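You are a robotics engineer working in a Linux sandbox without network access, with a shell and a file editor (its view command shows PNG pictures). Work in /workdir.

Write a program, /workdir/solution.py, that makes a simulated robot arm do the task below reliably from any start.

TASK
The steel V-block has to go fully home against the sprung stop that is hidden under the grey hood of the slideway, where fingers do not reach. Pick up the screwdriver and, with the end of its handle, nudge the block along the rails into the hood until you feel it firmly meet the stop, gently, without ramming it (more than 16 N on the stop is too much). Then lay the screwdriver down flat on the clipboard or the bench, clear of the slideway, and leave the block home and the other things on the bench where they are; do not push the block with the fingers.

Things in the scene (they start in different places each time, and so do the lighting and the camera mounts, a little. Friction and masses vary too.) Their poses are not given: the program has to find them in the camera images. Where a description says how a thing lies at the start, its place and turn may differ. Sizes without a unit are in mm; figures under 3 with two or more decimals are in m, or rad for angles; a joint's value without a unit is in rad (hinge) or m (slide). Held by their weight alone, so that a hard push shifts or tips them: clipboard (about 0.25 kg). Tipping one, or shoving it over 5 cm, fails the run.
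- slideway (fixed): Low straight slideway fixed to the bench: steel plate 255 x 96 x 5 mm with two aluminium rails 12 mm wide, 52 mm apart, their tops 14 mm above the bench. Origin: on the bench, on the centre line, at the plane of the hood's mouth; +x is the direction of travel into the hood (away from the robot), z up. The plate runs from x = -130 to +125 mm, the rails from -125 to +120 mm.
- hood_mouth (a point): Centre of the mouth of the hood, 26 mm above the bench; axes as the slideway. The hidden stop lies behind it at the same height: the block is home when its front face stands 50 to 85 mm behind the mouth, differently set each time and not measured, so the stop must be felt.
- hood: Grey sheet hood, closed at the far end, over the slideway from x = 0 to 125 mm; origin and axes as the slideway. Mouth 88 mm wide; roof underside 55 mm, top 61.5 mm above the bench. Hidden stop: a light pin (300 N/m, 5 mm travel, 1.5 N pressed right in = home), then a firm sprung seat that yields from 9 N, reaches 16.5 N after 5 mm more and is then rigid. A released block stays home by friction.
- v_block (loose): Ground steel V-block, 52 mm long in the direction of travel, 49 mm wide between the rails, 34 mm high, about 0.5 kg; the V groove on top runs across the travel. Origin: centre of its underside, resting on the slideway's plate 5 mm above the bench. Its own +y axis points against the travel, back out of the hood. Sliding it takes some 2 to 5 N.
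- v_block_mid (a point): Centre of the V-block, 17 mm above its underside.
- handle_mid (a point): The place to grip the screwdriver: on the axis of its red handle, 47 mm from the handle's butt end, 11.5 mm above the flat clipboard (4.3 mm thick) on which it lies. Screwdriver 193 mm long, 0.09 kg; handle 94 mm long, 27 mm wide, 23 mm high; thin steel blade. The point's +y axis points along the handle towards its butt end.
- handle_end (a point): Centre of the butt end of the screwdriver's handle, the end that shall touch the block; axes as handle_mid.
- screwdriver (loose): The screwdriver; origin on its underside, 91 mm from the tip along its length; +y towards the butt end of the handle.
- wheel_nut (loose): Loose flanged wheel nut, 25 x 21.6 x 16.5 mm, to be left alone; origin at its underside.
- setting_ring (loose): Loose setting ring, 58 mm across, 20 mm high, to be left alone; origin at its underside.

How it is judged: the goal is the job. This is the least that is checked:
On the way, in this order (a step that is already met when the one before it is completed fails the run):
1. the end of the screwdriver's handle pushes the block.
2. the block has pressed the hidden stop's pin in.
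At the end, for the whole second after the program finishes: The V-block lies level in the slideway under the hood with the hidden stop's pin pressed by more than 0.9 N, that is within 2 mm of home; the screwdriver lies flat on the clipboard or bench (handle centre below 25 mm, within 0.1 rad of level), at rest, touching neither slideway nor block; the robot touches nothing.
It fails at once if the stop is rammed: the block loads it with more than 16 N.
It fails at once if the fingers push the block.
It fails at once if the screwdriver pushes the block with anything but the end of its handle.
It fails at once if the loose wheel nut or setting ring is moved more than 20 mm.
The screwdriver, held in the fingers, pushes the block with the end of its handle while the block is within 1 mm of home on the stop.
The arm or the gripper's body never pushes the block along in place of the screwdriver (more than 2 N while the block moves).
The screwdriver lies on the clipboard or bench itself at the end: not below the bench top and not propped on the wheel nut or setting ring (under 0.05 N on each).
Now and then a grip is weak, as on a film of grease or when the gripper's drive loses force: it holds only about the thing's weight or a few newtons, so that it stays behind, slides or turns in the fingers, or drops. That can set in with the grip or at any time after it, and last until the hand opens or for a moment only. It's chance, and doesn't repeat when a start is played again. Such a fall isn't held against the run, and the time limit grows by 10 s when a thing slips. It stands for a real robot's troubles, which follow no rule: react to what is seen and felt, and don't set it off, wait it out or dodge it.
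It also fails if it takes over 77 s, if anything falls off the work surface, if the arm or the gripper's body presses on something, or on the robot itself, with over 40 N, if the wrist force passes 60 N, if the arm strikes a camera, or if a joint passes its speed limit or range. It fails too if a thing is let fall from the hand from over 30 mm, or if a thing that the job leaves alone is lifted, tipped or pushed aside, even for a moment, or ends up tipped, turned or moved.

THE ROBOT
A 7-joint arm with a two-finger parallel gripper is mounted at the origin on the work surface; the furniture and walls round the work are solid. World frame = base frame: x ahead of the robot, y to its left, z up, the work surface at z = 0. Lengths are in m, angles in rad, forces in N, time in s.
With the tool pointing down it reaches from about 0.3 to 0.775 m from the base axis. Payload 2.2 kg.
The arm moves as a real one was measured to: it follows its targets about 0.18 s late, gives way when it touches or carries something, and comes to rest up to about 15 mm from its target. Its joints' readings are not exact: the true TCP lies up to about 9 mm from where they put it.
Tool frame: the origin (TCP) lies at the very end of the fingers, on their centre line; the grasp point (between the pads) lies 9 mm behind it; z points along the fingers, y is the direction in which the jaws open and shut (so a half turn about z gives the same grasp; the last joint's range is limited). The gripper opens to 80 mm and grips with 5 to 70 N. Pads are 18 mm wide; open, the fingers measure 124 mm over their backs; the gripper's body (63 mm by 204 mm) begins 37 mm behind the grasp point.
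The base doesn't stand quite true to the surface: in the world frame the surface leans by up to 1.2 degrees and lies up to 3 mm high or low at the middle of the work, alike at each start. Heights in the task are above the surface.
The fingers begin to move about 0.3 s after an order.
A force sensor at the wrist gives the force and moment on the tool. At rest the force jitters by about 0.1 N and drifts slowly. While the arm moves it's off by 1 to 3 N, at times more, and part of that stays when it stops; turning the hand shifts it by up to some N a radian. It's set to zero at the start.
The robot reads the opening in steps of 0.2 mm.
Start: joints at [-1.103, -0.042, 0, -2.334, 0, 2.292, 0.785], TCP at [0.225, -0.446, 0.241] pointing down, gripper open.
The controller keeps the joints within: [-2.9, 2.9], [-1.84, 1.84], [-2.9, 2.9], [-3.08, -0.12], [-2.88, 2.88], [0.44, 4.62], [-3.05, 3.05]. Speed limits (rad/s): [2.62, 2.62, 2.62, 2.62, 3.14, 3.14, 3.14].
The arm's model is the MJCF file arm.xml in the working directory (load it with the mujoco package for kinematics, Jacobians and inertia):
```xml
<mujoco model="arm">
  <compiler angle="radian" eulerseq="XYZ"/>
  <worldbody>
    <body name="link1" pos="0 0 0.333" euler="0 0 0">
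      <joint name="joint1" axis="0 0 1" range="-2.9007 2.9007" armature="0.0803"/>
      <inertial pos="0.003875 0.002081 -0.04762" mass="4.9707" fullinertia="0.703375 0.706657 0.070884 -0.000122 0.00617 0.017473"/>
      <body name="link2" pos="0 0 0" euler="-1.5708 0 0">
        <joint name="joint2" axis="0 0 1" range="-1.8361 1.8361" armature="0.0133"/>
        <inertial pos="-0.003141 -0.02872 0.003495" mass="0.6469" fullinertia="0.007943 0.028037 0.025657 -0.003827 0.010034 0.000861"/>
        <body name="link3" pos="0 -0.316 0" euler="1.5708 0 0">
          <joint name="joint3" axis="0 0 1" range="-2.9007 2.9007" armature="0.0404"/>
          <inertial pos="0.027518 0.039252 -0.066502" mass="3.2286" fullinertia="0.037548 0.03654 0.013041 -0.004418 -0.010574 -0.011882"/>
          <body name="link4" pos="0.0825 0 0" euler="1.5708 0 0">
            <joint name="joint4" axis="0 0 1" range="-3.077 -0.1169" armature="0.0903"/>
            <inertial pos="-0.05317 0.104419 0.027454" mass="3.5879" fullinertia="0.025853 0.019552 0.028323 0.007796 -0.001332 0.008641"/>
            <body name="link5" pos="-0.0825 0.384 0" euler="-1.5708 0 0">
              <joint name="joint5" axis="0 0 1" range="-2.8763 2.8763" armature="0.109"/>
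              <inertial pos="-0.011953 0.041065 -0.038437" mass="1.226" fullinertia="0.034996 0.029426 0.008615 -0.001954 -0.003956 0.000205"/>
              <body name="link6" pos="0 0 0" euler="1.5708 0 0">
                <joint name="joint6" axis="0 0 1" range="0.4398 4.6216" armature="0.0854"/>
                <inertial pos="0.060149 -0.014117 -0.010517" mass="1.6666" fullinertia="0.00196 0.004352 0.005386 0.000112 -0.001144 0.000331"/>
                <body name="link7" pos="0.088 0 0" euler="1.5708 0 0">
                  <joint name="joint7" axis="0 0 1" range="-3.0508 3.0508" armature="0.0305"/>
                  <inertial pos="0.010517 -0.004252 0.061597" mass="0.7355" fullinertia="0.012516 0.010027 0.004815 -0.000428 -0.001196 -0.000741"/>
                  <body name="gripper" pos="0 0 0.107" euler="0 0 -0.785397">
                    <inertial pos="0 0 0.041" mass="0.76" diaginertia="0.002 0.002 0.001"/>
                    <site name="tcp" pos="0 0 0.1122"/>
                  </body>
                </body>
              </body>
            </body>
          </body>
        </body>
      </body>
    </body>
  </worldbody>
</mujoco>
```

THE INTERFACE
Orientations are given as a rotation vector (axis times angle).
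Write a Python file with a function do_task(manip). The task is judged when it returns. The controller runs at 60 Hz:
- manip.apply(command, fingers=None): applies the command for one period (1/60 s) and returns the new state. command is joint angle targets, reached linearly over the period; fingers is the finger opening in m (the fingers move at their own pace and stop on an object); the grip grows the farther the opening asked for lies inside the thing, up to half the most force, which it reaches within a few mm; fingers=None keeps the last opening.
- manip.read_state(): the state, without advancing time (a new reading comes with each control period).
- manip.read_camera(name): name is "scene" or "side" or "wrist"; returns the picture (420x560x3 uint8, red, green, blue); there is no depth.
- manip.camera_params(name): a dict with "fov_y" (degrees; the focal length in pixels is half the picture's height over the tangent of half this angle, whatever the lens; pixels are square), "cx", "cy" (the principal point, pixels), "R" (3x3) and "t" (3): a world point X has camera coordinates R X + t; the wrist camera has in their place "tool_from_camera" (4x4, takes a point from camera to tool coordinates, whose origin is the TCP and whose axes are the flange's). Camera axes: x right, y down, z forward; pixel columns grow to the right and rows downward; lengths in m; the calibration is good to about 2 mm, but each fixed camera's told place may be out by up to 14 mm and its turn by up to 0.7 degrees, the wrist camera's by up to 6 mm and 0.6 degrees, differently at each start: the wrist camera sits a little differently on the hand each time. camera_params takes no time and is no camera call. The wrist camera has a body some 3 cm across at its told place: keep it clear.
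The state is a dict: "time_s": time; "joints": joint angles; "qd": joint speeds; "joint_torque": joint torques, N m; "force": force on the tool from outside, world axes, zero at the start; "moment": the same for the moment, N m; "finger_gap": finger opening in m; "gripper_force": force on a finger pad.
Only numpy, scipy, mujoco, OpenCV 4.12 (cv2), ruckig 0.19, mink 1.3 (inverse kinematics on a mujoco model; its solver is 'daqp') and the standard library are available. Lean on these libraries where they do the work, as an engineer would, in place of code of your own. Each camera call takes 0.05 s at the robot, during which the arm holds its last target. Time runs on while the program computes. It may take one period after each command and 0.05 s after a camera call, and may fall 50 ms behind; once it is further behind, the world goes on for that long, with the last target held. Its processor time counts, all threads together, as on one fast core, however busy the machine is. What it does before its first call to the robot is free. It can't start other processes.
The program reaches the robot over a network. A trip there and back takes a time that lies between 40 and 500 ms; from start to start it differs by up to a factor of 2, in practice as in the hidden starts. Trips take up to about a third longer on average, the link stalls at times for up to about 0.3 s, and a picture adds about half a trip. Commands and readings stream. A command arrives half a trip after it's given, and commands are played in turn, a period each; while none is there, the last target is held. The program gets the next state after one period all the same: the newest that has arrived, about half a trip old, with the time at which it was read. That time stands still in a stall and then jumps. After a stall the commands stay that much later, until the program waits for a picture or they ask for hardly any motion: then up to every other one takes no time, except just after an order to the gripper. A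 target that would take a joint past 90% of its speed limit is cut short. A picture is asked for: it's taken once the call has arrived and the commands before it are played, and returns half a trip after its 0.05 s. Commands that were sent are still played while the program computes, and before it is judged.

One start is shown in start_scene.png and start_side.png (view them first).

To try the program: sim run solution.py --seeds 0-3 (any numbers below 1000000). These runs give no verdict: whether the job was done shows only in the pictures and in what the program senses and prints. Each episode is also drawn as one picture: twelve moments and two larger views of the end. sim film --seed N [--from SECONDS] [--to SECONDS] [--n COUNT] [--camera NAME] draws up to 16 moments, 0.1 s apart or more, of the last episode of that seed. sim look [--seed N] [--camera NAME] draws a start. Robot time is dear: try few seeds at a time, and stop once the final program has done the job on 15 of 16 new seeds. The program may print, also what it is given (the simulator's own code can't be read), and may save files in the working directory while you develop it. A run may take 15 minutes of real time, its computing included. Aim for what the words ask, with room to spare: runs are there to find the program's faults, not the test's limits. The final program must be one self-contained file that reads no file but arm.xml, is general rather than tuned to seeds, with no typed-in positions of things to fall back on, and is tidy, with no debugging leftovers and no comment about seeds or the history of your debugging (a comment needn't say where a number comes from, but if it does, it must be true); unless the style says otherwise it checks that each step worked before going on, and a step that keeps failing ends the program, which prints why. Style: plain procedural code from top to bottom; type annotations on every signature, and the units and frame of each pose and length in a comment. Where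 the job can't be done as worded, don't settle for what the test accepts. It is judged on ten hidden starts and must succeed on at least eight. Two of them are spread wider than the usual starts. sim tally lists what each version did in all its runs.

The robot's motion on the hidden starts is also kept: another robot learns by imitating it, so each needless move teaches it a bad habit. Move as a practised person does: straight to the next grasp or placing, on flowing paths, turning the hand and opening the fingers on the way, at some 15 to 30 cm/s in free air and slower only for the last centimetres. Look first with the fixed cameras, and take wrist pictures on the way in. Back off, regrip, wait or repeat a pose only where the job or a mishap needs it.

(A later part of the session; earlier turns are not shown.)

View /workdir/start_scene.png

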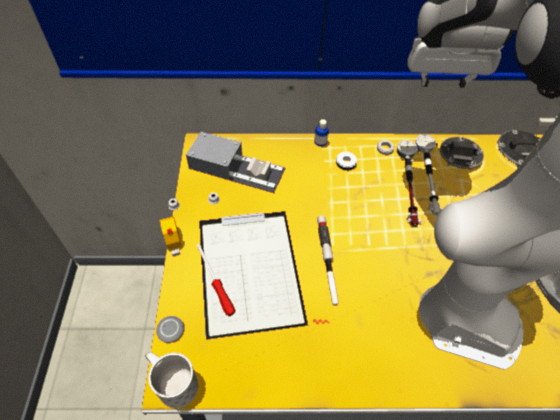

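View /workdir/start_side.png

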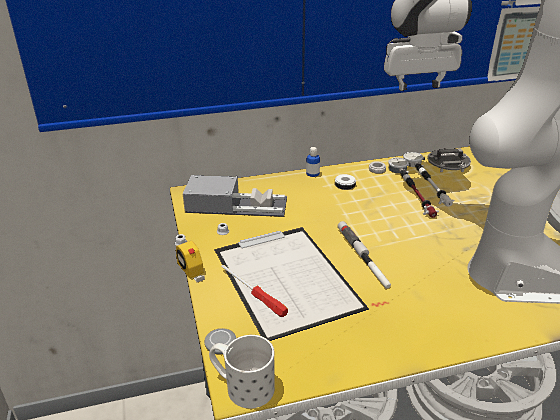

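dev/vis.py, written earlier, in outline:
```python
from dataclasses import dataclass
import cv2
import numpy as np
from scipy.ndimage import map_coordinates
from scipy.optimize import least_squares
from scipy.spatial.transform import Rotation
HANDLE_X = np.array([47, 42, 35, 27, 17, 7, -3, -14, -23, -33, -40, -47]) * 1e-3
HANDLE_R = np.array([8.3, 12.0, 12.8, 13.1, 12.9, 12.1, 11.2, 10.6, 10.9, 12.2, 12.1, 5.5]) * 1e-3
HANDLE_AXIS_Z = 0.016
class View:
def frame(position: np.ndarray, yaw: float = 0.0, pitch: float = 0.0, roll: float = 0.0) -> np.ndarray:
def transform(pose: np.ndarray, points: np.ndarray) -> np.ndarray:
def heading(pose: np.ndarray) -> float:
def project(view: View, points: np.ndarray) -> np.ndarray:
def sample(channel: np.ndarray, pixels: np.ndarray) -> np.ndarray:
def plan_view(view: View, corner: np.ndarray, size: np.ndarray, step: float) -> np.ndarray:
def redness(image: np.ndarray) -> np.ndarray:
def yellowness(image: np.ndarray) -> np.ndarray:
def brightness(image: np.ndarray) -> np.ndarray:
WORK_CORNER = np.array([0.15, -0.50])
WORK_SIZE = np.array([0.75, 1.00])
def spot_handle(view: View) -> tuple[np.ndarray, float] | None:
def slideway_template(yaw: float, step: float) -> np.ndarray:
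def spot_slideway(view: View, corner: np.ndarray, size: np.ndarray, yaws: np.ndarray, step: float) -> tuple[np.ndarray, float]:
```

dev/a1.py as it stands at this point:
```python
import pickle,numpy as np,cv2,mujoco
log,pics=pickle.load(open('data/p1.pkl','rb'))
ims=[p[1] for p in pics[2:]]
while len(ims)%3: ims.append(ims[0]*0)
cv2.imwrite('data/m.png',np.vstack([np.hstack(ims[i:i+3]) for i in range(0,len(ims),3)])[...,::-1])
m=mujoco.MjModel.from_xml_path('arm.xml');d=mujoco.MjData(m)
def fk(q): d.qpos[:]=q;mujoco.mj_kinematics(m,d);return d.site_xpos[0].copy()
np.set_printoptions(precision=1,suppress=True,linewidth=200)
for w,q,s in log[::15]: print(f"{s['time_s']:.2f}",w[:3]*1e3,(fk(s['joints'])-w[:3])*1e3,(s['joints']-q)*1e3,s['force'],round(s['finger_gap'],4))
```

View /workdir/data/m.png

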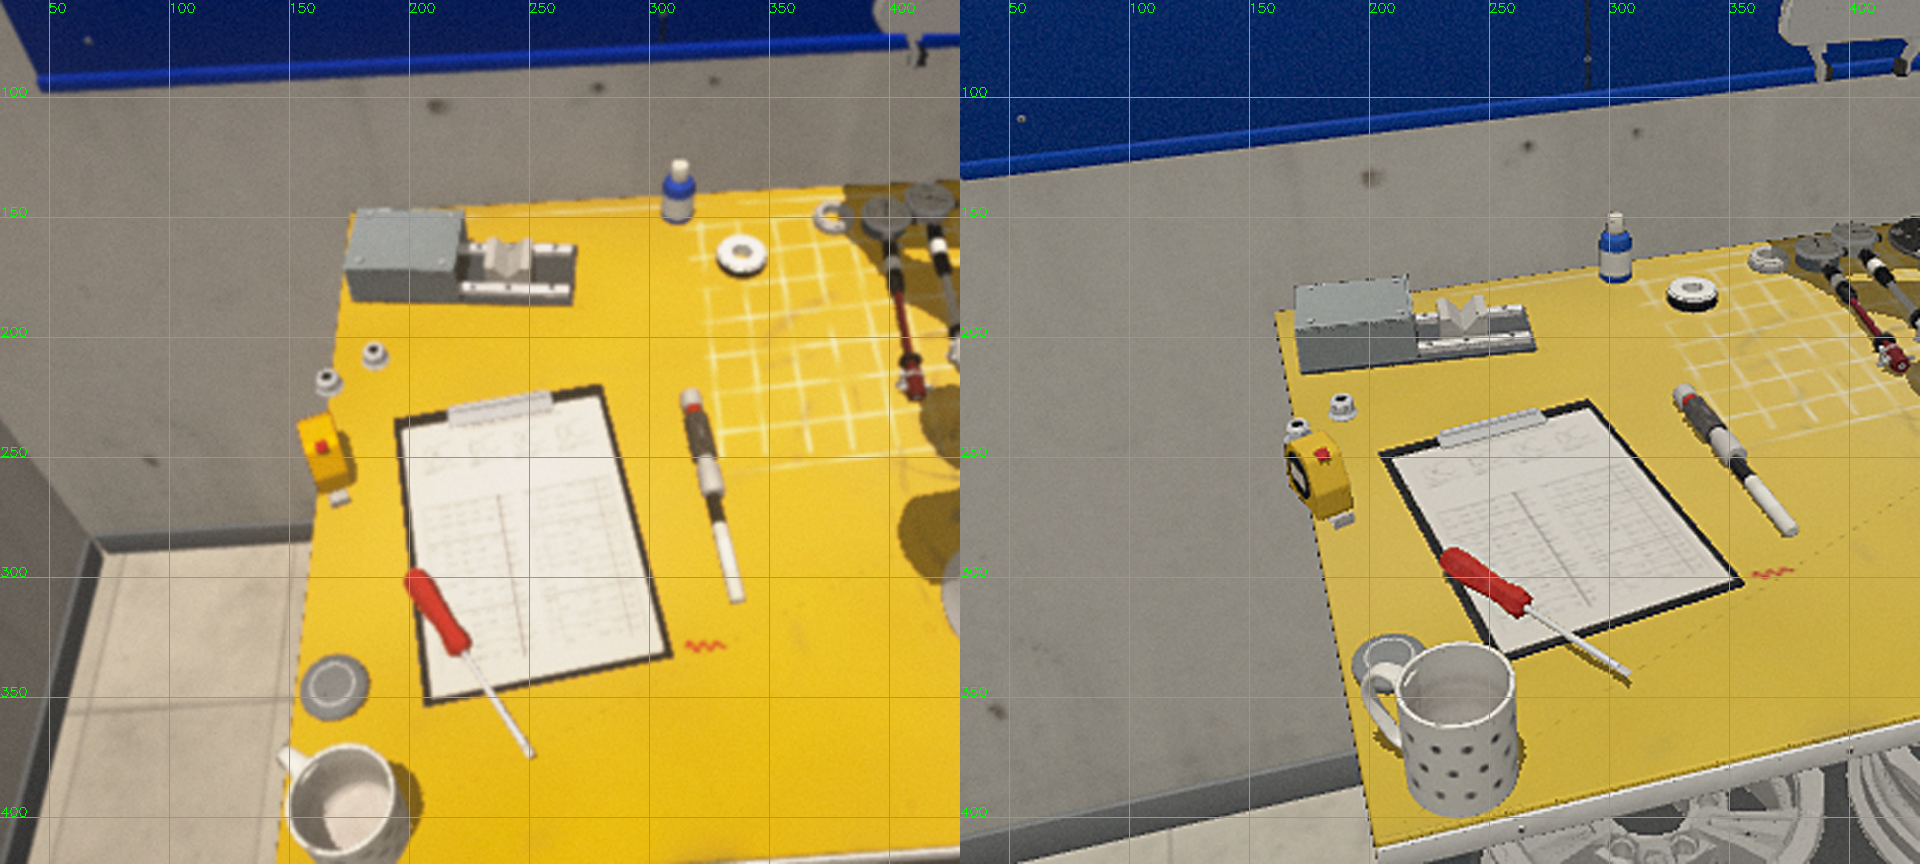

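```bash
cd /workdir; cat >> dev/vis.py <<'E'


def edge(start: tuple, end: tuple, bright_side: tuple, count: int) -> np.ndarray:
    """Rows (point, unit direction from dark to bright) along an edge and its mirror image in y; m, object frame."""
    rows = np.hstack([np.linspace(start, end, count), np.tile(bright_side, (count, 1))])
    return np.vstack([rows, rows * [1, -1, 1, 1, -1, 1]])


def edge_pixels(view: View, pose: np.ndarray, edges: np.ndarray) -> tuple[np.ndarray, np.ndarray]:
    pixels = project(view, transform(pose, edges[:, :3]))
    normals = project(view, transform(pose, edges[:, :3] + 1e-3 * edges[:, 3:])) - pixels
    return pixels, normals / np.linalg.norm(normals, axis=1, keepdims=True)


def log_light(view: View) -> np.ndarray:
    light = cv2.GaussianBlur(np.log(brightness(view.image)), (0, 0), 0.8)
    light[cv2.dilate((redness(cv2.blur(view.image, (3, 3))) > 0.27).astype(np.uint8), np.ones((5, 5))) > 0] = np.nan
    return light


def search_edges(view: View, light: np.ndarray, pose: np.ndarray, edges: np.ndarray, grid: list[np.ndarray], straddle: float) -> np.ndarray:
    """Best of the poses offset by a grid of (x, y, z, yaw)"""
    offsets = np.stack(np.meshgrid(*grid), -1).reshape(-1, 4)
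    turns = Rotation.from_euler("z", offsets[:, 3]).as_matrix()
    centre = edges[:, :3].mean(0)
    sides = [sample(light, project(view, transform(pose, (edges[:, :3] - centre + side * edges[:, 3:]) @ turns.transpose(0, 2, 1) + centre + offsets[:, None, :3])))
             for side in (straddle, -straddle)]
    best = np.nansum(np.clip(sides[0] - sides[1], -0.6, 0.6), axis=1).argmax()
    return pose @ frame(centre + offsets[best, :3], offsets[best, 3]) @ frame(-centre)


def fit_edges(view: View, light: np.ndarray, pose: np.ndarray, edges: np.ndarray, spread: np.ndarray) -> tuple[np.ndarray, float]:
    centre = edges[:, :3].mean(0)
    def moved(change: np.ndarray) -> np.ndarray:
        return pose @ frame(centre + change[:3], *change[3:]) @ frame(-centre)
    change = np.zeros(6)
    for reach in (6, 3):
        pixels, normals = edge_pixels(view, moved(change), edges)
        steps = np.arange(-reach - 1, reach + 1.1, 0.25)
        profiles = np.exp(sample(light, pixels[:, None] + steps[:, None] * normals[:, None]))
        slopes = np.nan_to_num(profiles[:, 8:] - profiles[:, :-8])
        seen = (slopes.max(1) > 0.12 * profiles.mean(1))
        if seen.sum() < 8:
            return pose, 0.0
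        found = pixels + steps[4:-4][slopes.argmax(1), None] * normals
        def misfit(change: np.ndarray) -> np.ndarray:
            off = ((project(view, transform(moved(change), edges[:, :3])) - found) * normals).sum(1)
            return np.append(off[seen], 0.7 * change / spread)
        fit = least_squares(misfit, change, x_scale=spread, loss="soft_l1", f_scale=0.7, max_nfev=8)
        change = fit.x
    fit_edges.dbg=(found,seen,fit.fun[:-6])
    return moved(change), float(np.sum(abs(fit.fun[:-6]) < 1.2) / len(edges))


def pad_edges(gap: float, P=(0.0085,-0.0085,0.0)) -> np.ndarray:
    y = gap / 2
    return np.vstack([edge((P[0], y + 0.002, 0), (P[0], y + 0.010, 0), (1, 0, 0), 6),
                      edge((P[1], y + 0.002, -0.017), (P[1], y + 0.007, -0.017), (-1, 0, 0), 4),
                      edge((0.002, y+P[2], -0.007), (-0.001, y+P[2], -0.009), (0, -1, 0), 6)])

SLIDEWAY_EDGES = np.vstack(
    [edge((-0.120, 0.038, 0.014), (-0.010, 0.038, 0.014), (0, -1, 0), 12),
     edge((-0.120, 0.026, 0.014), (-0.090, 0.026, 0.014), (0, 1, 0), 4),
     edge((-0.125, 0.048, 0.005), (-0.015, 0.048, 0.005), (0, 1, 0), 10),
     edge((-0.125, 0.028, 0.014), (-0.125, 0.036, 0.014), (1, 0, 0), 4),
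     edge((-0.130, 0.024, 0.005), (-0.130, 0.046, 0.005), (-1, 0, 0), 5)]
    + [edge((x + side * 0.0032, 0.032, 0.014), (x + side * 0.0032, 0.032, 0.014), (side, 0, 0), 1)
       for x in (-0.105, -0.055, -0.015) for side in (-1, 1)])
E
cat > dev/t2.py <<'E'
import sys,pickle,time,mujoco,glob;sys.path.insert(0,'dev')
from vis import *
np.set_printoptions(precision=2,suppress=True,linewidth=200)
log,pics=pickle.load(open('data/p1.pkl','rb'));p=pics[2][3]
f=210/np.tan(np.radians(p['fov_y'])/2);K=np.array([[f,0,p['cx']],[0,f,p['cy']],[0,0,1]])
P=eval(sys.argv[1])
def cal(im,gap):
    v=View(im.astype('f4'),K,p['tool_from_camera']);L=cv2.GaussianBlur(np.log(brightness(v.image)), (0, 0), 0.8);E=pad_edges(gap,P);g=np.arange(-.008,.0081,.001)
    T=search_edges(v,L,np.eye(4),E,[g,g,g[::2],[0]],.001)
    T,q=fit_edges(v,L,T,E,np.array([.003]*3+[.005]*3));return T,q
R=[];res=[];ims=[]
for s in range(100,130):
    im=cv2.imread(f'data/look/wrist_{s}.png')[...,::-1].copy();t=time.time();T,q=cal(im,.0805);t=time.time()-t
    r=np.r_[T[:3,3]*1e3,Rotation.from_matrix(T[:3,:3]).as_rotvec()*57];R.append(r);print(s,r,q,round(t,3))
    found,seen,e=fit_edges.dbg;x=np.full(len(seen),np.nan);x[seen]=e;res.append(x)
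print(np.mean(R,0),np.std(R,0));print(np.nanmedian(res,0))
for k in (2,3,4,5,6,7,8,9,13):
    T,q=cal(pics[k][1],pics[k][2]['finger_gap']);print(pics[k][2]['finger_gap'],T[:3,3]*1e3,Rotation.from_matrix(T[:3,:3]).as_rotvec()*57,q)
E
python dev/t2.py "(.0065,-.0085,0)"
```

```text
100 [-2.56  2.58 -2.74 -0.42  0.02  0.29] 0.6875 0.06
101 [-8.5  -0.12  6.14  0.13  0.02 -0.12] 0.71875 0.044
102 [ 3.06  2.01  3.73 -0.05  0.03 -0.08] 0.53125 0.045
103 [-8.33  2.01  8.29 -0.09  0.02  0.23] 0.6875 0.046
104 [-1.91  1.53 -3.2  -0.39  0.02  0.1 ] 0.65625 0.045
105 [ 2.62  7.84 -2.68  0.06  0.02 -0.47] 0.6875 0.046
106 [-5.52  0.3   6.56 -0.02  0.01  0.03] 0.6875 0.041
107 [-6.31  1.09 10.71  0.2   0.03 -0.24] 0.6875 0.043
108 [-3.19  2.36  1.27 -0.15  0.02  0.07] 0.65625 0.044
109 [-4.29  4.7   7.5  -0.11  0.03  0.65] 0.6875 0.045
110 [-3.3   2.83 -4.01 -0.54  0.03  0.24] 0.71875 0.046
111 [-3.86 -2.32  1.54  0.18  0.15 -0.13] 0.71875 0.042
112 [-4.83  2.76  6.98  0.13  0.03 -0.1 ] 0.6875 0.044
113 [ 6.65  3.48 -2.26 -0.84  0.05  0.01] 0.65625 0.045
114 [-8.14 -0.59 11.39  0.04  0.03  0.03] 0.6875 0.039
115 [ 2.01  2.35  5.58 -0.13  0.17  0.12] 0.59375 0.044
116 [ 6.22  0.58 -1.24 -0.79  0.04  0.28] 0.6875 0.047
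117 [ 3.68  3.43  2.39 -0.53  0.04  0.27] 0.6875 0.042
118 [-4.85 -2.62 10.45 -0.17  0.02  0.43] 0.71875 0.045
119 [-4.46  4.06 -4.31 -0.33  0.02  0.2 ] 0.6875 0.047
120 [ 1.74  0.48 -0.28 -0.58  0.04  0.07] 0.6875 0.043
121 [-1.98  3.04  6.57  0.05  0.07 -0.04] 0.71875 0.044
122 [-0.47  4.04  1.06 -0.27  0.03  0.1 ] 0.65625 0.046
123 [-2.27  1.07 -0.52  0.15  0.13 -0.12] 0.6875 0.042
124 [-2.65  3.41 -0.08  0.04  0.01 -0.26] 0.65625 0.047
125 [ 0.67  4.68 -1.11 -0.15  0.13  0.23] 0.65625 0.042
126 [-0.43  0.87 -1.12 -0.19  0.03 -0.15] 0.65625 0.046
127 [-8.01 -2.06 10.81  0.22  0.06 -0.07] 0.71875 0.045
128 [ 5.88  6.5  -2.28 -0.37  0.04  0.08] 0.65625 0.046
129 [-0.45  1.21 -0.73 -0.49  0.03  0.16] 0.65625 0.044
[-1.79  2.05  2.48 -0.18  0.05  0.06] [4.28 2.35 4.88 0.29 0.04 0.22]
[ 0.07  0.15 -0.14 -0.19 -0.23 -0.22 -0.11  0.13  0.07 -0.03 -0.12 -0.18 -0.06 -2.01 -2.3  -2.14  3.08 -0.08 -0.18 -0.21  0.75  0.37 -0.08 -0.34 -0.47 -0.33  0.46  0.2  -0.04 -0.22 -0.32 -0.35]
0.080496 [-1.92  5.04 -3.43] [ 0.15  0.01 -0.4 ] 0.65625
0.080496 [-2.57  4.73 -2.71] [ 0.17  0.08 -0.35] 0.6875
0.080496 [-4.5  -1.71 -0.58] [ 0.42  0.09 -0.03] 0.59375
0.04992 [-9.1   1.57  5.55] [ 0.89  0.08 -0.04] 0.6875
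0.04992 [-9.25  1.62  5.86] [ 0.25  0.07 -0.2 ] 0.71875
0.027039999999999998 [-5.92  1.35  1.56] [ 0.29  0.1  -0.08] 0.375
0.027039999999999998 [-3.36  1.1  -1.98] [ 0.14  0.11 -0.03] 0.46875
0.027039999999999998 [-3.06  1.1  -2.33] [ 0.14  0.11 -0.02] 0.46875
0.027039999999999998 [-3.06  1.1  -2.33] [ 0.13  0.11 -0.02] 0.46875
```

```bash
cd /workdir; python - <<'E'
import pickle,numpy as np,cv2
log,pics=pickle.load(open('data/p1.pkl','rb'))
o=[]
for k,(a,b) in ((2,(125,400)),(6,(170,355)),(13,(205,325))):
  r=[]
  for u0 in (a,b):
    im=cv2.convertScaleAbs(cv2.resize(pics[k][1][305:395,u0:u0+65],None,fx=8,fy=8,interpolation=cv2.INTER_CUBIC),alpha=1.8)
    for u in range(u0,u0+65,5):
        if u%10==0: cv2.line(im,((u-u0)*8+4,0),((u-u0)*8+4,720),(0,155,0));cv2.putText(im,str(u),((u-u0)*8,12),0,.45,(255,0,0))
    for v in range(310,395,10): cv2.line(im,(0,(v-305)*8+4),(520,(v-305)*8+4),(0,155,0));cv2.putText(im,str(v),(0,(v-305)*8),0,.45,(255,0,0))
    r.append(im)
  o.append(np.vstack(r))
cv2.imwrite('data/m.png',np.hstack(o)[...,::-1])
E
```

View /workdir/data/m.png

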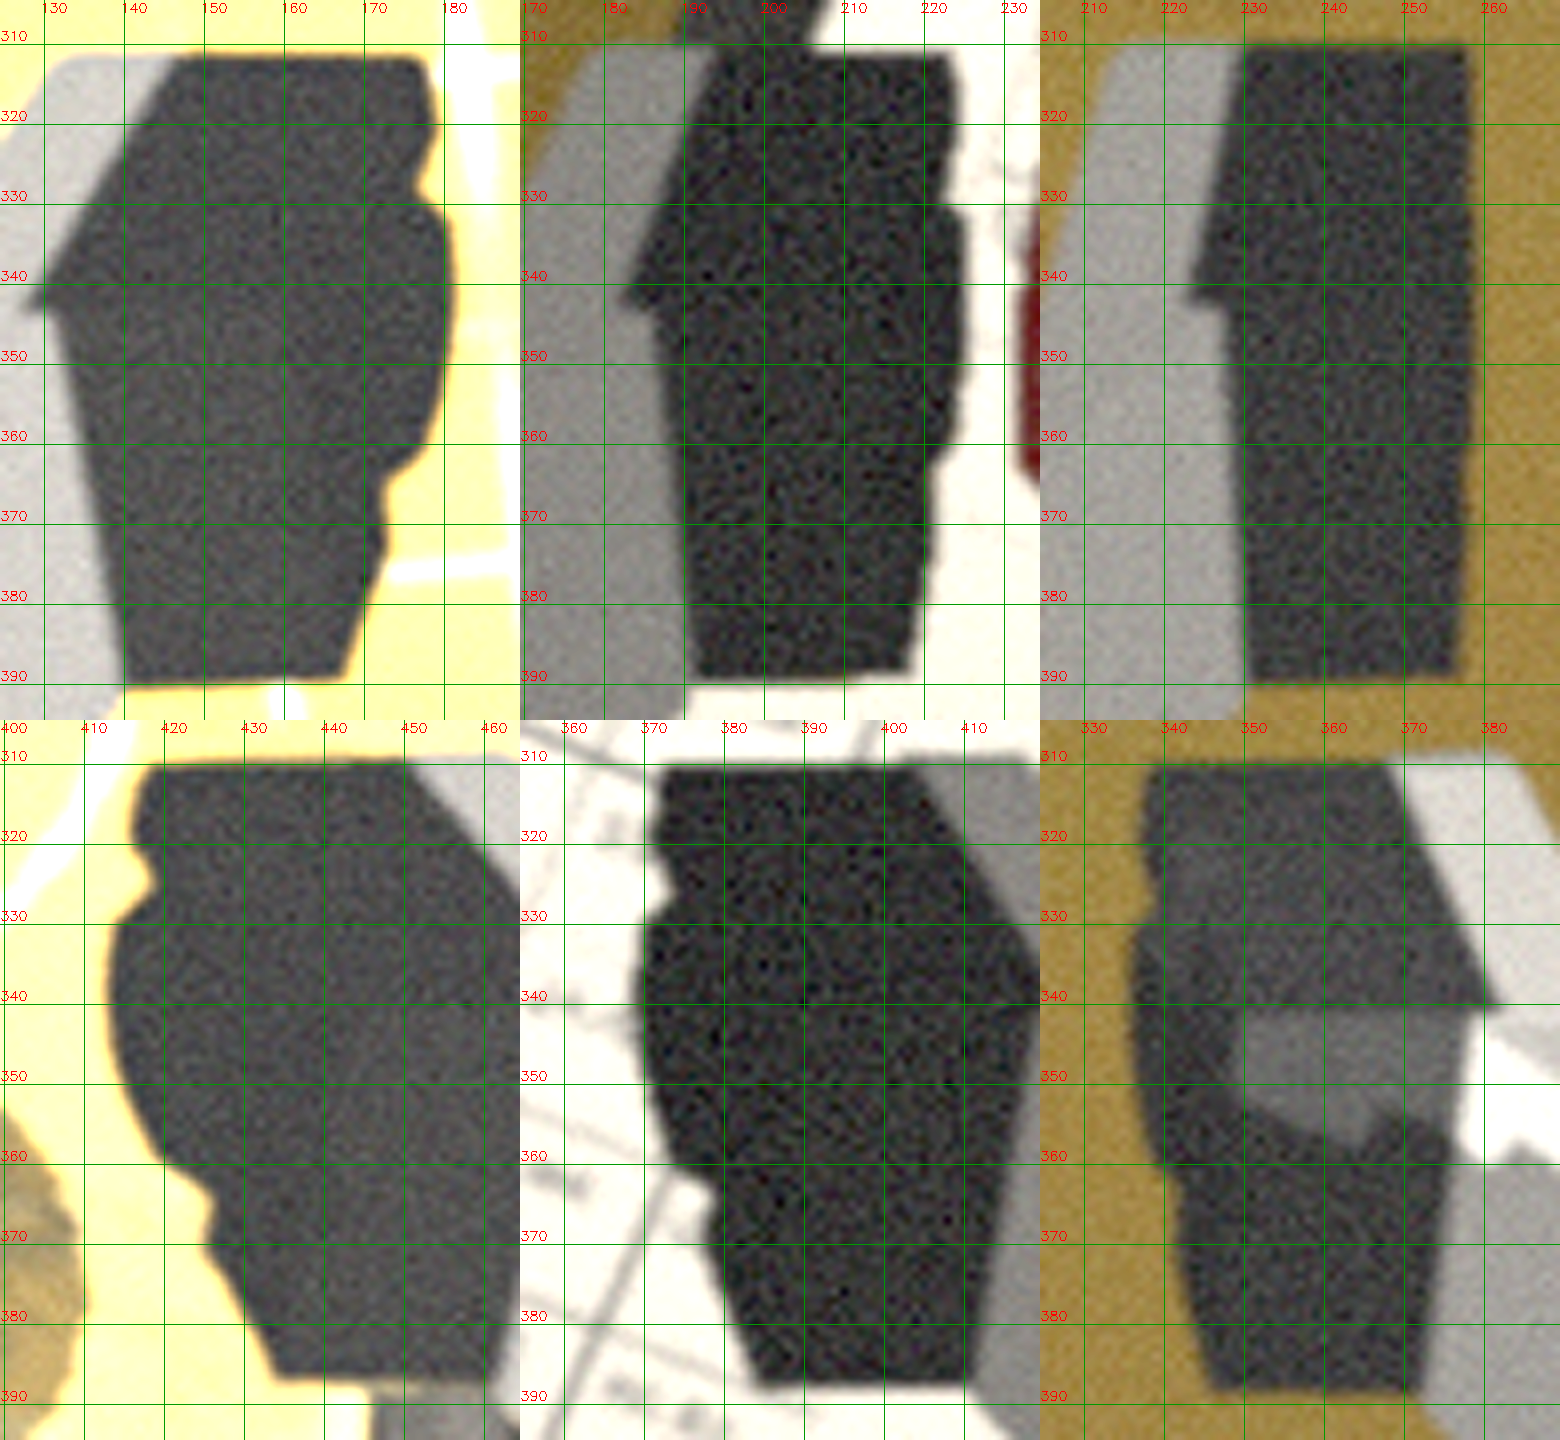

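```bash
cd /workdir; python - <<'E'
s=open('dev/vis.py').read()
a=s.index('def pad_edges');b=s.index('SLIDEWAY_EDGES')
s=s[:a]+'''def pad_edges(gap: float, P=None) -> np.ndarray:
    y = gap / 2
    return np.vstack([edge((0.0067, y + 0.001, -0.0009), (0.0067, y + 0.009, -0.0009), (1, 0, 0), 6),
                      edge((-0.0095, y + 0.0015, -0.0167), (-0.0095, y + 0.007, -0.0167), (-1, 0, 0), 4),
                      edge((-0.0042, y - 0.0003, -0.0007), (-0.0068, y - 0.0003, -0.0016), (0, -1, 0), 5),
                      edge((-0.0095, y + 0.0001, -0.011), (-0.0095, y + 0.0001, -0.015), (0, -1, 0), 3)])

'''+s[b:]
open('dev/vis.py','w').write(s)
E
python dev/t2.py None
```

```text
100 [-3.76 -1.16 -0.64 -0.11  0.09  0.49] 0.8888888888888888 0.052
101 [-2.14 -0.1  -1.92  0.22  0.07 -0.06] 0.9722222222222222 0.047
102 [ 2.11 -1.57  5.6   0.04  0.19  0.06] 0.9722222222222222 0.048
103 [-2.24  2.05  0.24 -0.01  0.12  0.27] 0.9444444444444444 0.048
104 [-3.   -2.29 -1.22 -0.07  0.13  0.23] 0.9166666666666666 0.046
105 [ 1.42  4.69 -0.79  0.44  0.13 -0.09] 0.9722222222222222 0.049
106 [ 0.47  0.38 -1.46  0.28  0.09  0.19] 0.8055555555555556 0.063
107 [-0.41  1.13  2.55  0.37  0.14 -0.18] 0.9722222222222222 0.06
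108 [-4.35 -1.25  3.13 -0.1   0.11  0.23] 0.8611111111111112 0.049
109 [ 1.58  4.74 -0.63  0.02  0.09  0.67] 1.0 0.08
110 [-3.31 -0.53 -2.8   0.09  0.08  0.08] 0.8888888888888888 0.048
111 [-2.03  0.62 -0.22  0.49  0.09 -0.1 ] 0.8611111111111112 0.048
112 [ 1.1   2.77 -1.06  0.31  0.09 -0.02] 0.8888888888888888 0.047
113 [ 5.37 -0.37  0.22 -0.14  0.15  0.39] 0.9444444444444444 0.05
114 [-2.18 -0.54  3.29  0.13  0.12  0.09] 1.0 0.051
115 [ 1.76 -0.74  6.64  0.07  0.17  0.12] 0.9444444444444444 0.049
116 [ 4.62 -3.73  1.85 -0.09  0.18  0.5 ] 0.9722222222222222 0.049
117 [ 1.9  -0.51  5.76  0.01  0.18  0.34] 1.0 0.087
118 [ 0.87 -2.61  2.37 -0.14  0.12  0.42] 1.0 0.081
119 [-5.38  0.71 -2.78 -0.15  0.09  0.44] 0.9444444444444444 0.05
120 [ 0.65 -3.43  1.95 -0.03  0.13  0.28] 0.9166666666666666 0.048
121 [ 3.77  3.05 -1.55  0.2   0.18  0.02] 0.9722222222222222 0.046
122 [-2.04  0.45  3.55  0.02  0.13  0.4 ] 1.0 0.05
123 [-0.75 -1.29 -2.08  0.23  0.09  0.01] 0.9722222222222222 0.048
124 [-3.91 -0.2   1.98  0.25  0.09 -0.06] 0.9722222222222222 0.045
125 [ 0.62  1.69 -0.36  0.06  0.12  0.23] 1.0 0.049
126 [-1.46 -2.92  0.61 -0.05  0.13  0.07] 1.0 0.045
127 [-2.05 -2.03  2.79  0.25  0.14 -0.05] 0.9444444444444444 0.047
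128 [4.13 2.91 0.65 0.05 0.25 0.42] 0.8888888888888888 0.049
129 [-2.26 -3.03  2.36 -0.01  0.1   0.15] 0.8888888888888888 0.043
[-0.36 -0.1   0.94  0.09  0.13  0.18] [2.76 2.22 2.49 0.17 0.04 0.21]
[-0.31 -0.32 -0.34 -0.42 -0.44 -0.54 -0.33 -0.44 -0.54 -0.57 -0.64 -0.69 -0.73 -0.75 -0.92 -1.16 -0.69 -0.82 -1.04 -1.15 -0.48 -0.71 -0.69 -0.46 -0.2  -0.22 -0.27 -0.28 -0.21 -0.18  0.21  0.22  0.08
 -0.13 -0.12 -0.09]
0.080496 [-3.03  1.64 -1.64] [ 0.48  0.07 -0.1 ] 0.9166666666666666
0.080496 [-3.03  1.69 -1.71] [ 0.48  0.03 -0.03] 0.9444444444444444
0.080496 [-2.78  1.6  -2.01] [0.64 0.05 0.06] 0.9166666666666666
0.04992 [-2.78  1.58 -2.13] [ 0.43  0.03 -0.15] 0.9444444444444444
0.04992 [-2.86  1.61 -2.03] [ 0.43  0.03 -0.11] 0.9722222222222222
0.027039999999999998 [-2.39  1.58 -2.42] [ 0.4   0.03 -0.03] 0.9166666666666666
0.027039999999999998 [-2.25  1.57 -2.59] [0.15 0.06 0.02] 0.8888888888888888
0.027039999999999998 [-2.2   1.58 -2.64] [0.15 0.06 0.01] 0.9166666666666666
0.027039999999999998 [-2.25  1.61 -2.61] [ 0.17  0.07 -0.01] 0.9166666666666666
```

```bash
cd /workdir; cat >> dev/vis.py <<'E'

HEXAGON = np.array([[0, np.cos(a), np.sin(a)] for a in np.arange(6) * np.pi / 3])
def handle_corners(): return HANDLE_X[:, None, None] * [1, 0, 0] + HANDLE_R[:, None, None] * HEXAGON

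def handle_outline(view: View, pose: np.ndarray) -> np.ndarray:
    corners = project(view, transform(pose, handle_corners()))
    along = corners[0].mean(0) - corners[-1].mean(0)
    across = corners @ [-along[1], along[0]]
    rings = np.arange(len(corners))
    ends = [corners[ring][np.argsort(sign * corners[ring] @ along)[-2:]] for ring, sign in ((0, 1), (-1, -1))]
    return np.vstack([corners[rings, across.argmax(1)][1:-1], corners[rings, across.argmin(1)][1:-1], *ends])


def fit_handle(view: View, guess: np.ndarray, spread: np.ndarray, last_row=420) -> tuple[np.ndarray, float]:
    red = (redness(cv2.GaussianBlur(view.image, (0, 0), 0.8)) > 0.27).astype(np.uint8)
    outside = cv2.distanceTransform(1 - red, cv2.DIST_L2, 5) - cv2.distanceTransform(red, cv2.DIST_L2, 5)
    outside = cv2.GaussianBlur(outside - 0.5 * np.sign(outside), (0, 0), 1.2)
    def misfit(change: np.ndarray) -> np.ndarray:
        pixels = handle_outline(view, guess @ frame(change[:3], *change[3:]))
        return np.append(np.nan_to_num(sample(outside, pixels)) * (pixels[:,1]<last_row), 0.7 * change / spread)
    fit = least_squares(misfit, np.zeros(6), x_scale=spread, loss="soft_l1", f_scale=1.0, max_nfev=25)
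    pose = guess @ frame(fit.x[:3], *fit.x[3:])
    drawn = np.zeros_like(red)
    corners = project(view, transform(pose, handle_corners())).round().astype(np.int32)
    for ring in range(len(corners) - 1):
        cv2.fillConvexPoly(drawn, cv2.convexHull(corners[ring:ring + 2].reshape(-1, 2)), 1)
    fit_handle.dbg=fit.fun[:-6]
    near=cv2.dilate(drawn,np.ones((41,41)))
    return pose, (drawn & red).sum() / max((drawn | (red&near)).sum(),1)
E
cat > dev/t3.py <<'E'
import sys,pickle,time,mujoco,glob;sys.path.insert(0,'dev')
from vis import *
np.set_printoptions(precision=2,suppress=True,linewidth=200)
log,pics=pickle.load(open('data/p1.pkl','rb'));p=pics[2][3]
f=210/np.tan(np.radians(p['fov_y'])/2);K=np.array([[f,0,p['cx']],[0,f,p['cy']],[0,0,1]])
v=View(pics[2][1].astype('f4'),K,p['tool_from_camera']);L=log_light(v);E=pad_edges(.0805);g=np.arange(-.008,.0081,.001)
T=search_edges(v,L,np.eye(4),E,[g,g,g[::2],[0]],.001);T,q=fit_edges(v,L,T,E,np.array([.003]*3+[.004]*3))
TC=np.linalg.inv(T)@p['tool_from_camera']
m=mujoco.MjModel.from_xml_path('arm.xml');d=mujoco.MjData(m)
def view(p):
    d.qpos[:]=p[2]['joints'];mujoco.mj_kinematics(m,d);T=np.eye(4);T[:3,:3]=d.site_xmat[0].reshape(3,3);T[:3,3]=d.site_xpos[0]
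    return View(p[1].astype('f4'),K,T@TC)
sh=lambda T:(T[:3,3]*1e3,Rotation.from_matrix(T[:3,:3]).as_euler('ZYX',degrees=True))
for k in (3,4,5,6):
    v=view(pics[k]);t=time.time();H,q=fit_handle(v,frame([.468,.255,.016],-.5),np.array([.02,.02,.01,.2,.05,.02]));print(k,*sh(H),q,time.time()-t,'\n',fit_handle.dbg)
for k in (8,9,10,13):
    v=view(pics[k]);t=time.time();L=log_light(v);S=frame([.66,-.12,0],.36);E=SLIDEWAY_EDGES
    S=search_edges(v,L,S,E,[[0],np.arange(-.04,.041,.002),np.arange(-.012,.013,.012),np.arange(-.12,.121,.03)],.002)
    S=search_edges(v,L,S,E,[np.arange(-.04,.041,.001),[-.001,0,.001],np.arange(-.006,.0061,.006),[-.015,0,.015]],.0015)
    S,q=fit_edges(v,L,S,E,np.array([.005]*3+[.03,.015,.015]));print(k,*sh(S),q,time.time()-t)
    found,seen,e=fit_edges.dbg;x=np.full(len(seen),np.nan);x[seen]=e;print(x.round(1))
E
python dev/t3.py
```

```text
3 [479.54 251.44   6.53] [-28.22   3.71  -0.5 ] 0.8984707946853848 0.04983329772949219 
 [-0.07 -0.16  0.28  0.95  1.43  0.95  2.2   2.    1.23  0.33 -0.15  0.7   0.08 -0.23  1.69  2.11  2.61  2.9   1.07  0.51 -0.59 -0.32 -0.43 -0.62]
4 [478.23 250.7    9.7 ] [-28.18   2.95  -0.04] 0.9244301288404361 0.036476850509643555 
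 [-0.42 -0.11 -0.4   0.42  0.84  0.84  1.72  2.45  1.66  1.03 -0.33 -0.02  0.01 -0.21  0.23  2.17  2.48  3.1   1.63  1.19 -0.69  0.01 -0.41 -0.56]
5 [478.17 250.68   9.88] [-28.18   2.56   0.02] 0.9226963512677798 0.03969693183898926 
 [-0.38 -0.07 -0.36  0.46  0.91  0.93  1.75  2.47  1.65  1.04 -0.24  0.06 -0.14 -0.11  0.34  2.21  2.53  2.81  1.61  1.15 -0.75 -0.05 -0.48 -0.58]
6 [477.85 250.23  10.73] [-28.18   1.97   0.22] 0.9334537246049661 0.04111433029174805 
 [-0.49 -0.34 -0.5   0.57  0.78  1.04  1.98  2.83  1.89  0.86 -0.39  0.22 -0.34 -0.62  0.6   1.92  2.49  2.9   1.63  1.1  -0.56  0.02 -0.5  -0.61]
8 [ 679.21 -146.22    7.03] [23.72  0.26 -1.67] 1.0 0.10796785354614258
[-0.3 -0.5  0.3  0.  -0.2 -0.5  0.3  0.  -0.2 -0.5 -0.5  0.1  0.  -0.2 -0.5 -0.5 -0.3 -0.3 -0.3 -0.3 -0.3 -0.  -0.  -0.  -0.2  0.  -0.5 -0.5 -0.  -0.  -0.  -0.  -0.  -0.   0.2 -0.3 -0.   0.2 -0.3
 -0.1  0.2  0.4 -0.2 -0.5  0.3 -0.5 -0.7 -0.7  0.3  0.   0.   0.  -0.2 -0.2 -0.2 -0.2 -0.3 -0.  -0.  -0.   0.2 -0.5 -0.3 -0.3 -0.3 -0.5 -0.5  0.3  0.3  0.  -0.3 -0.5  0.3 -0.  -0.2  0.3 -0.3 -0.
 -0.2  0.  -0.3 -0.5]
9 [ 678.37 -145.83    5.95] [23.69  0.63 -1.76] 0.9512195121951219 0.09785819053649902
[-0.5 -0.5 -0.  -0.  -0.3 -0.5 -0.5  0.2 -0.  -0.3 -0.3 -0.3 -0.5 -0.  -0.  -0.   0.  -0.2 -0.2 -0.5 -0.5 -0.5  0.3  nan -0.7 -0.7 -0.4 -0.5 -0.3 -0.  -0.  -0.  -0.   0.2  0.5 -0.3 -0.   0.2  0.2
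 -0.3 -0.1  0.2 -0.2  0.1  0.1  0.3  0.3 -0.4 -0.2 -0.2  0.   0.  -0.2 -0.5 -0.5 -0.5 -0.  -0.3 -0.5 -0.8 -0.5 -0.5 -0.5 -0.5 -0.5 -0.2 -1.  -0.2 -0.2 -0.5 -0.2 -0.3 -0.   0.3 -0.4  0.5 -0.3 -1.2
  0.2  0.5  nan  nan]
10 [ 677.96 -145.45    5.7 ] [23.77  0.66 -1.62] 0.8170731707317073 0.0964345932006836
[-0.5  0.  -0.2 -0.5 -0.5  0.  -0.2 -0.5  0.3  nan  nan  nan -0.8 -0.8 -0.  -0.  -0.3 -0.3 -0.5 -0.5  0.   nan  nan  nan -0.5 -0.3 -1.  -0.8  0.1 -0.7 -0.7 -0.7  0.3 -0.2  0.   0.3  0.   0.2  0.5
 -0.   nan  nan  0.   0.   0.3  0.2 -0.3 -0.3 -0.  -0.1  nan  nan -0.2 -0.5 -0.5 -0.5 -0.2 -0.2  0.   0.  -0.7 -0.7 -0.5 -0.5 -0.5  0.3 -0.7  0.  -0.2 -1.  -0.5 -0.3 -0.4 -0.5 -0.3  0.5 -0.5 -1.3
  nan  nan  nan  nan]
13 [ 678.24 -145.04    6.77] [23.84  0.12 -1.74] 0.9878048780487805 0.09684181213378906
[ 0.3  0.5 -0.2 -0.2 -0.2 -0.3 -0.3 -0.3 -0.  -0.  -0.  -0.   0.   0.  -0.5  0.  -0.  -0.5 -0.5 -0.  -0.3 -0.8 -0.  -0.5 -0.  -0.3 -0.3 -0.3 -0.3 -0.8 -0.5 -0.3  0.2  0.2  0.2  0.2  0.3  0.3  0.
  0.   0.   0.1  0.2 -0.   0.2 -0.3  0.   0.3  0.   0.3 -0.2  0.  -0.1 -0.1 -0.1 -0.1  0.7  0.5 -0.  -0.   0.   0.  -0.2  0.5  0.5 -0.3 -0.  -0.8  0.2  0.2 -0.9 -0.7  0.2  0.5  0.1 -0.5 -0.6 -0.5
 -0.2  0.5 -0.8 -1.5]
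```

```bash
cd /workdir; cat > dev/t4.py <<'E'
exec(open('dev/t3.py').read().split('for k in (3,4')[0])
import vis
vs=[view(pics[k]) for k in (3,4,5,6,7)];O=[]
for v in vs:
    red = (redness(cv2.GaussianBlur(v.image, (0, 0), 0.8)) > 0.27).astype(np.uint8)
    o = cv2.distanceTransform(1 - red, cv2.DIST_L2, 5) - cv2.distanceTransform(red, cv2.DIST_L2, 5)
    O.append(cv2.GaussianBlur(o - 0.5 * np.sign(o), (0, 0), 1.2))
X0=HANDLE_X.copy()
def res(x):
    vis.HANDLE_R=x[7:19]*1e-3;vis.HANDLE_X=X0*x[6]
    H=frame(x[:3]*1e-3,x[3]*.01,x[4]*.01)
    return np.concatenate([np.nan_to_num(sample(o,handle_outline(v,H)))-x[5] for v,o in zip(vs[:4],O)]+[(x[7:19]-R0)*.2,[x[4]*.1]])
R0=HANDLE_R*1e3
r=least_squares(res,np.r_[478,250,12,-49,0,0,1,R0],loss='soft_l1');print(r.x[:7].round(3),r.x[6],r.x[7:],np.std(r.fun));print(r.fun[:96].reshape(4,-1))
E
python dev/t4.py
```

```text
[478.32 250.34  13.4  -49.19  -0.3    0.89   1.  ] 1.0002185675308046 [ 9.43 12.12 12.89 13.35 12.97 11.81 10.53  9.71  9.83 11.73 11.87  5.79] 0.9162320888637323
[[ 1.3   1.35  2.02  2.48  2.7   1.36  2.28  1.5   1.14  1.36 -1.77 -1.01 -1.46 -2.12 -0.09 -0.67 -0.91 -1.09 -2.32 -1.92 -0.67 -2.03  1.43  1.95]
 [ 0.05  0.13  0.15  0.55  0.33 -0.48 -0.18  0.18  0.28  0.32 -0.19 -0.07  0.01 -0.51 -0.51  0.26  0.29  0.03 -0.27 -0.42 -0.25  0.2   0.19 -0.22]
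 [-0.01  0.06  0.08  0.48  0.27 -0.41 -0.25  0.11  0.22  0.26 -0.11  0.01 -0.11 -0.39 -0.44  0.34  0.37 -0.16 -0.21 -0.35 -0.26  0.22 -0.01 -0.28]
 [-0.77 -1.29 -1.09 -0.47 -1.17 -1.72 -1.42 -0.99 -0.6  -1.1   1.05  1.41  0.77  0.3   0.56  1.    0.86  0.79  0.72  0.75 -0.01  0.96 -0.43 -0.26]]
```

```bash
cd /workdir; python - <<'E'
s=open('dev/vis.py').read()
s=s.replace('''    red = (redness(cv2.GaussianBlur(view.image, (0, 0), 0.8)) > 0.27).astype(np.uint8)
    outside''','''    red = red_mask(view.image)
    outside''')
s+='''
def red_mask(image: np.ndarray) -> np.ndarray:
    core = (redness(cv2.blur(image, (3, 3))) > 0.27).astype(np.uint8)
    inner, outer = cv2.erode(core, np.ones((3, 3))), 1 - cv2.dilate(core, np.ones((7, 7)))
    handle, ground = (cv2.blur(image * part[..., None], (11, 11)) / (cv2.blur(part.astype(np.float32), (11, 11))[..., None] + 1e-6)
                      for part in (inner, outer))
    nearer = cv2.transform((image - handle) ** 2 - (image - ground) ** 2, np.ones((1, 3))) < 0
    return inner | (nearer & cv2.dilate(inner, np.ones((7, 7))) & (1 - outer))
'''
open('dev/vis.py','w').write(s)
s=open('dev/t4.py').read()
s=s.replace("(redness(cv2.GaussianBlur(v.image, (0, 0), 0.8)) > 0.27).astype(np.uint8)","red_mask(v.image)")
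s=s.replace("    H=frame(x[:3]*1e-3,x[3]*.01,x[4]*.01)\n","    H=frame(x[:3]*1e-3,x[3]*.01,x[4]*.01);Hs=[frame([0,0,0])@H@frame([0,x[19+i]*1e-3,0]) for i in range(4)]\n").replace("handle_outline(v,H)))-x[5] for v,o in zip(vs[:4],O)","handle_outline(v,h)))-x[5] for v,o,h in zip(vs[:4],O,Hs)").replace("1,R0]","1,R0,0,0,0,0]").replace("[x[4]*.1]]","[x[4]*.1],x[19:]*.1]")
s+='''
vis.HANDLE_X=X0
for v in vs:
    t=time.time();H,q=fit_handle(v,frame([.468,.255,.016],-.5),np.array([.02,.02,.01,.2,.05,.02]));print(*sh(H),q,time.time()-t)
'''
open('dev/t4.py','w').write(s)
E
python dev/t4.py
```

```text
[478.72 250.2   13.09 -49.46   0.72   0.23   1.  ] 0.9961051553634905 [ 6.73 12.36 12.96 13.41 13.02 11.98 11.13 10.41 10.42 12.19 12.51  7.02  1.14 -0.03 -0.1  -0.56] 0.34849696846717854
[[-0.19 -0.42  0.21  0.58  0.25  0.16  0.22  0.12 -0.08  0.1  -0.08  0.18 -0.26 -0.15  1.59  0.41  0.36  0.16 -0.38  0.01 -1.18 -1.57  1.    1.12]
 [-0.08 -0.   -0.05  0.31 -0.07 -0.08 -0.32 -0.2   0.25 -0.06  0.1   0.17  0.15 -0.49 -0.53  0.1   0.26  0.25 -0.21 -0.04  0.02 -0.15  0.07  0.01]
 [-0.03  0.05  0.    0.36 -0.02 -0.03 -0.27 -0.14  0.23 -0.    0.07  0.04  0.11 -0.53 -0.1   0.06  0.23  0.2  -0.02 -0.09 -0.07 -0.29  0.15  0.01]
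 [ 0.02 -0.22 -0.1   0.2  -0.02 -0.36 -0.2  -0.05  0.14  0.07  0.09  0.1  -0.11 -0.29 -0.16 -0.08  0.03 -0.19 -0.1  -0.    0.42  0.65 -0.38 -0.57]]
[479.92 250.95  10.55] [-28.39   1.07  -0.15] 0.9470772191484244 0.04866647720336914
[478.49 250.32  11.91] [-28.31   0.34  -0.04] 0.959927797833935 0.040345191955566406
[478.53 250.24  11.84] [-28.3    0.59  -0.07] 0.9594610850475159 0.04015302658081055
[478.08 249.94  12.35] [-28.39   0.22   0.02] 0.9586733350881811 0.04299187660217285
[480.33 249.27  11.53] [-27.47   0.87  -0.21] 0.9501796407185629 0.057805776596069336
```

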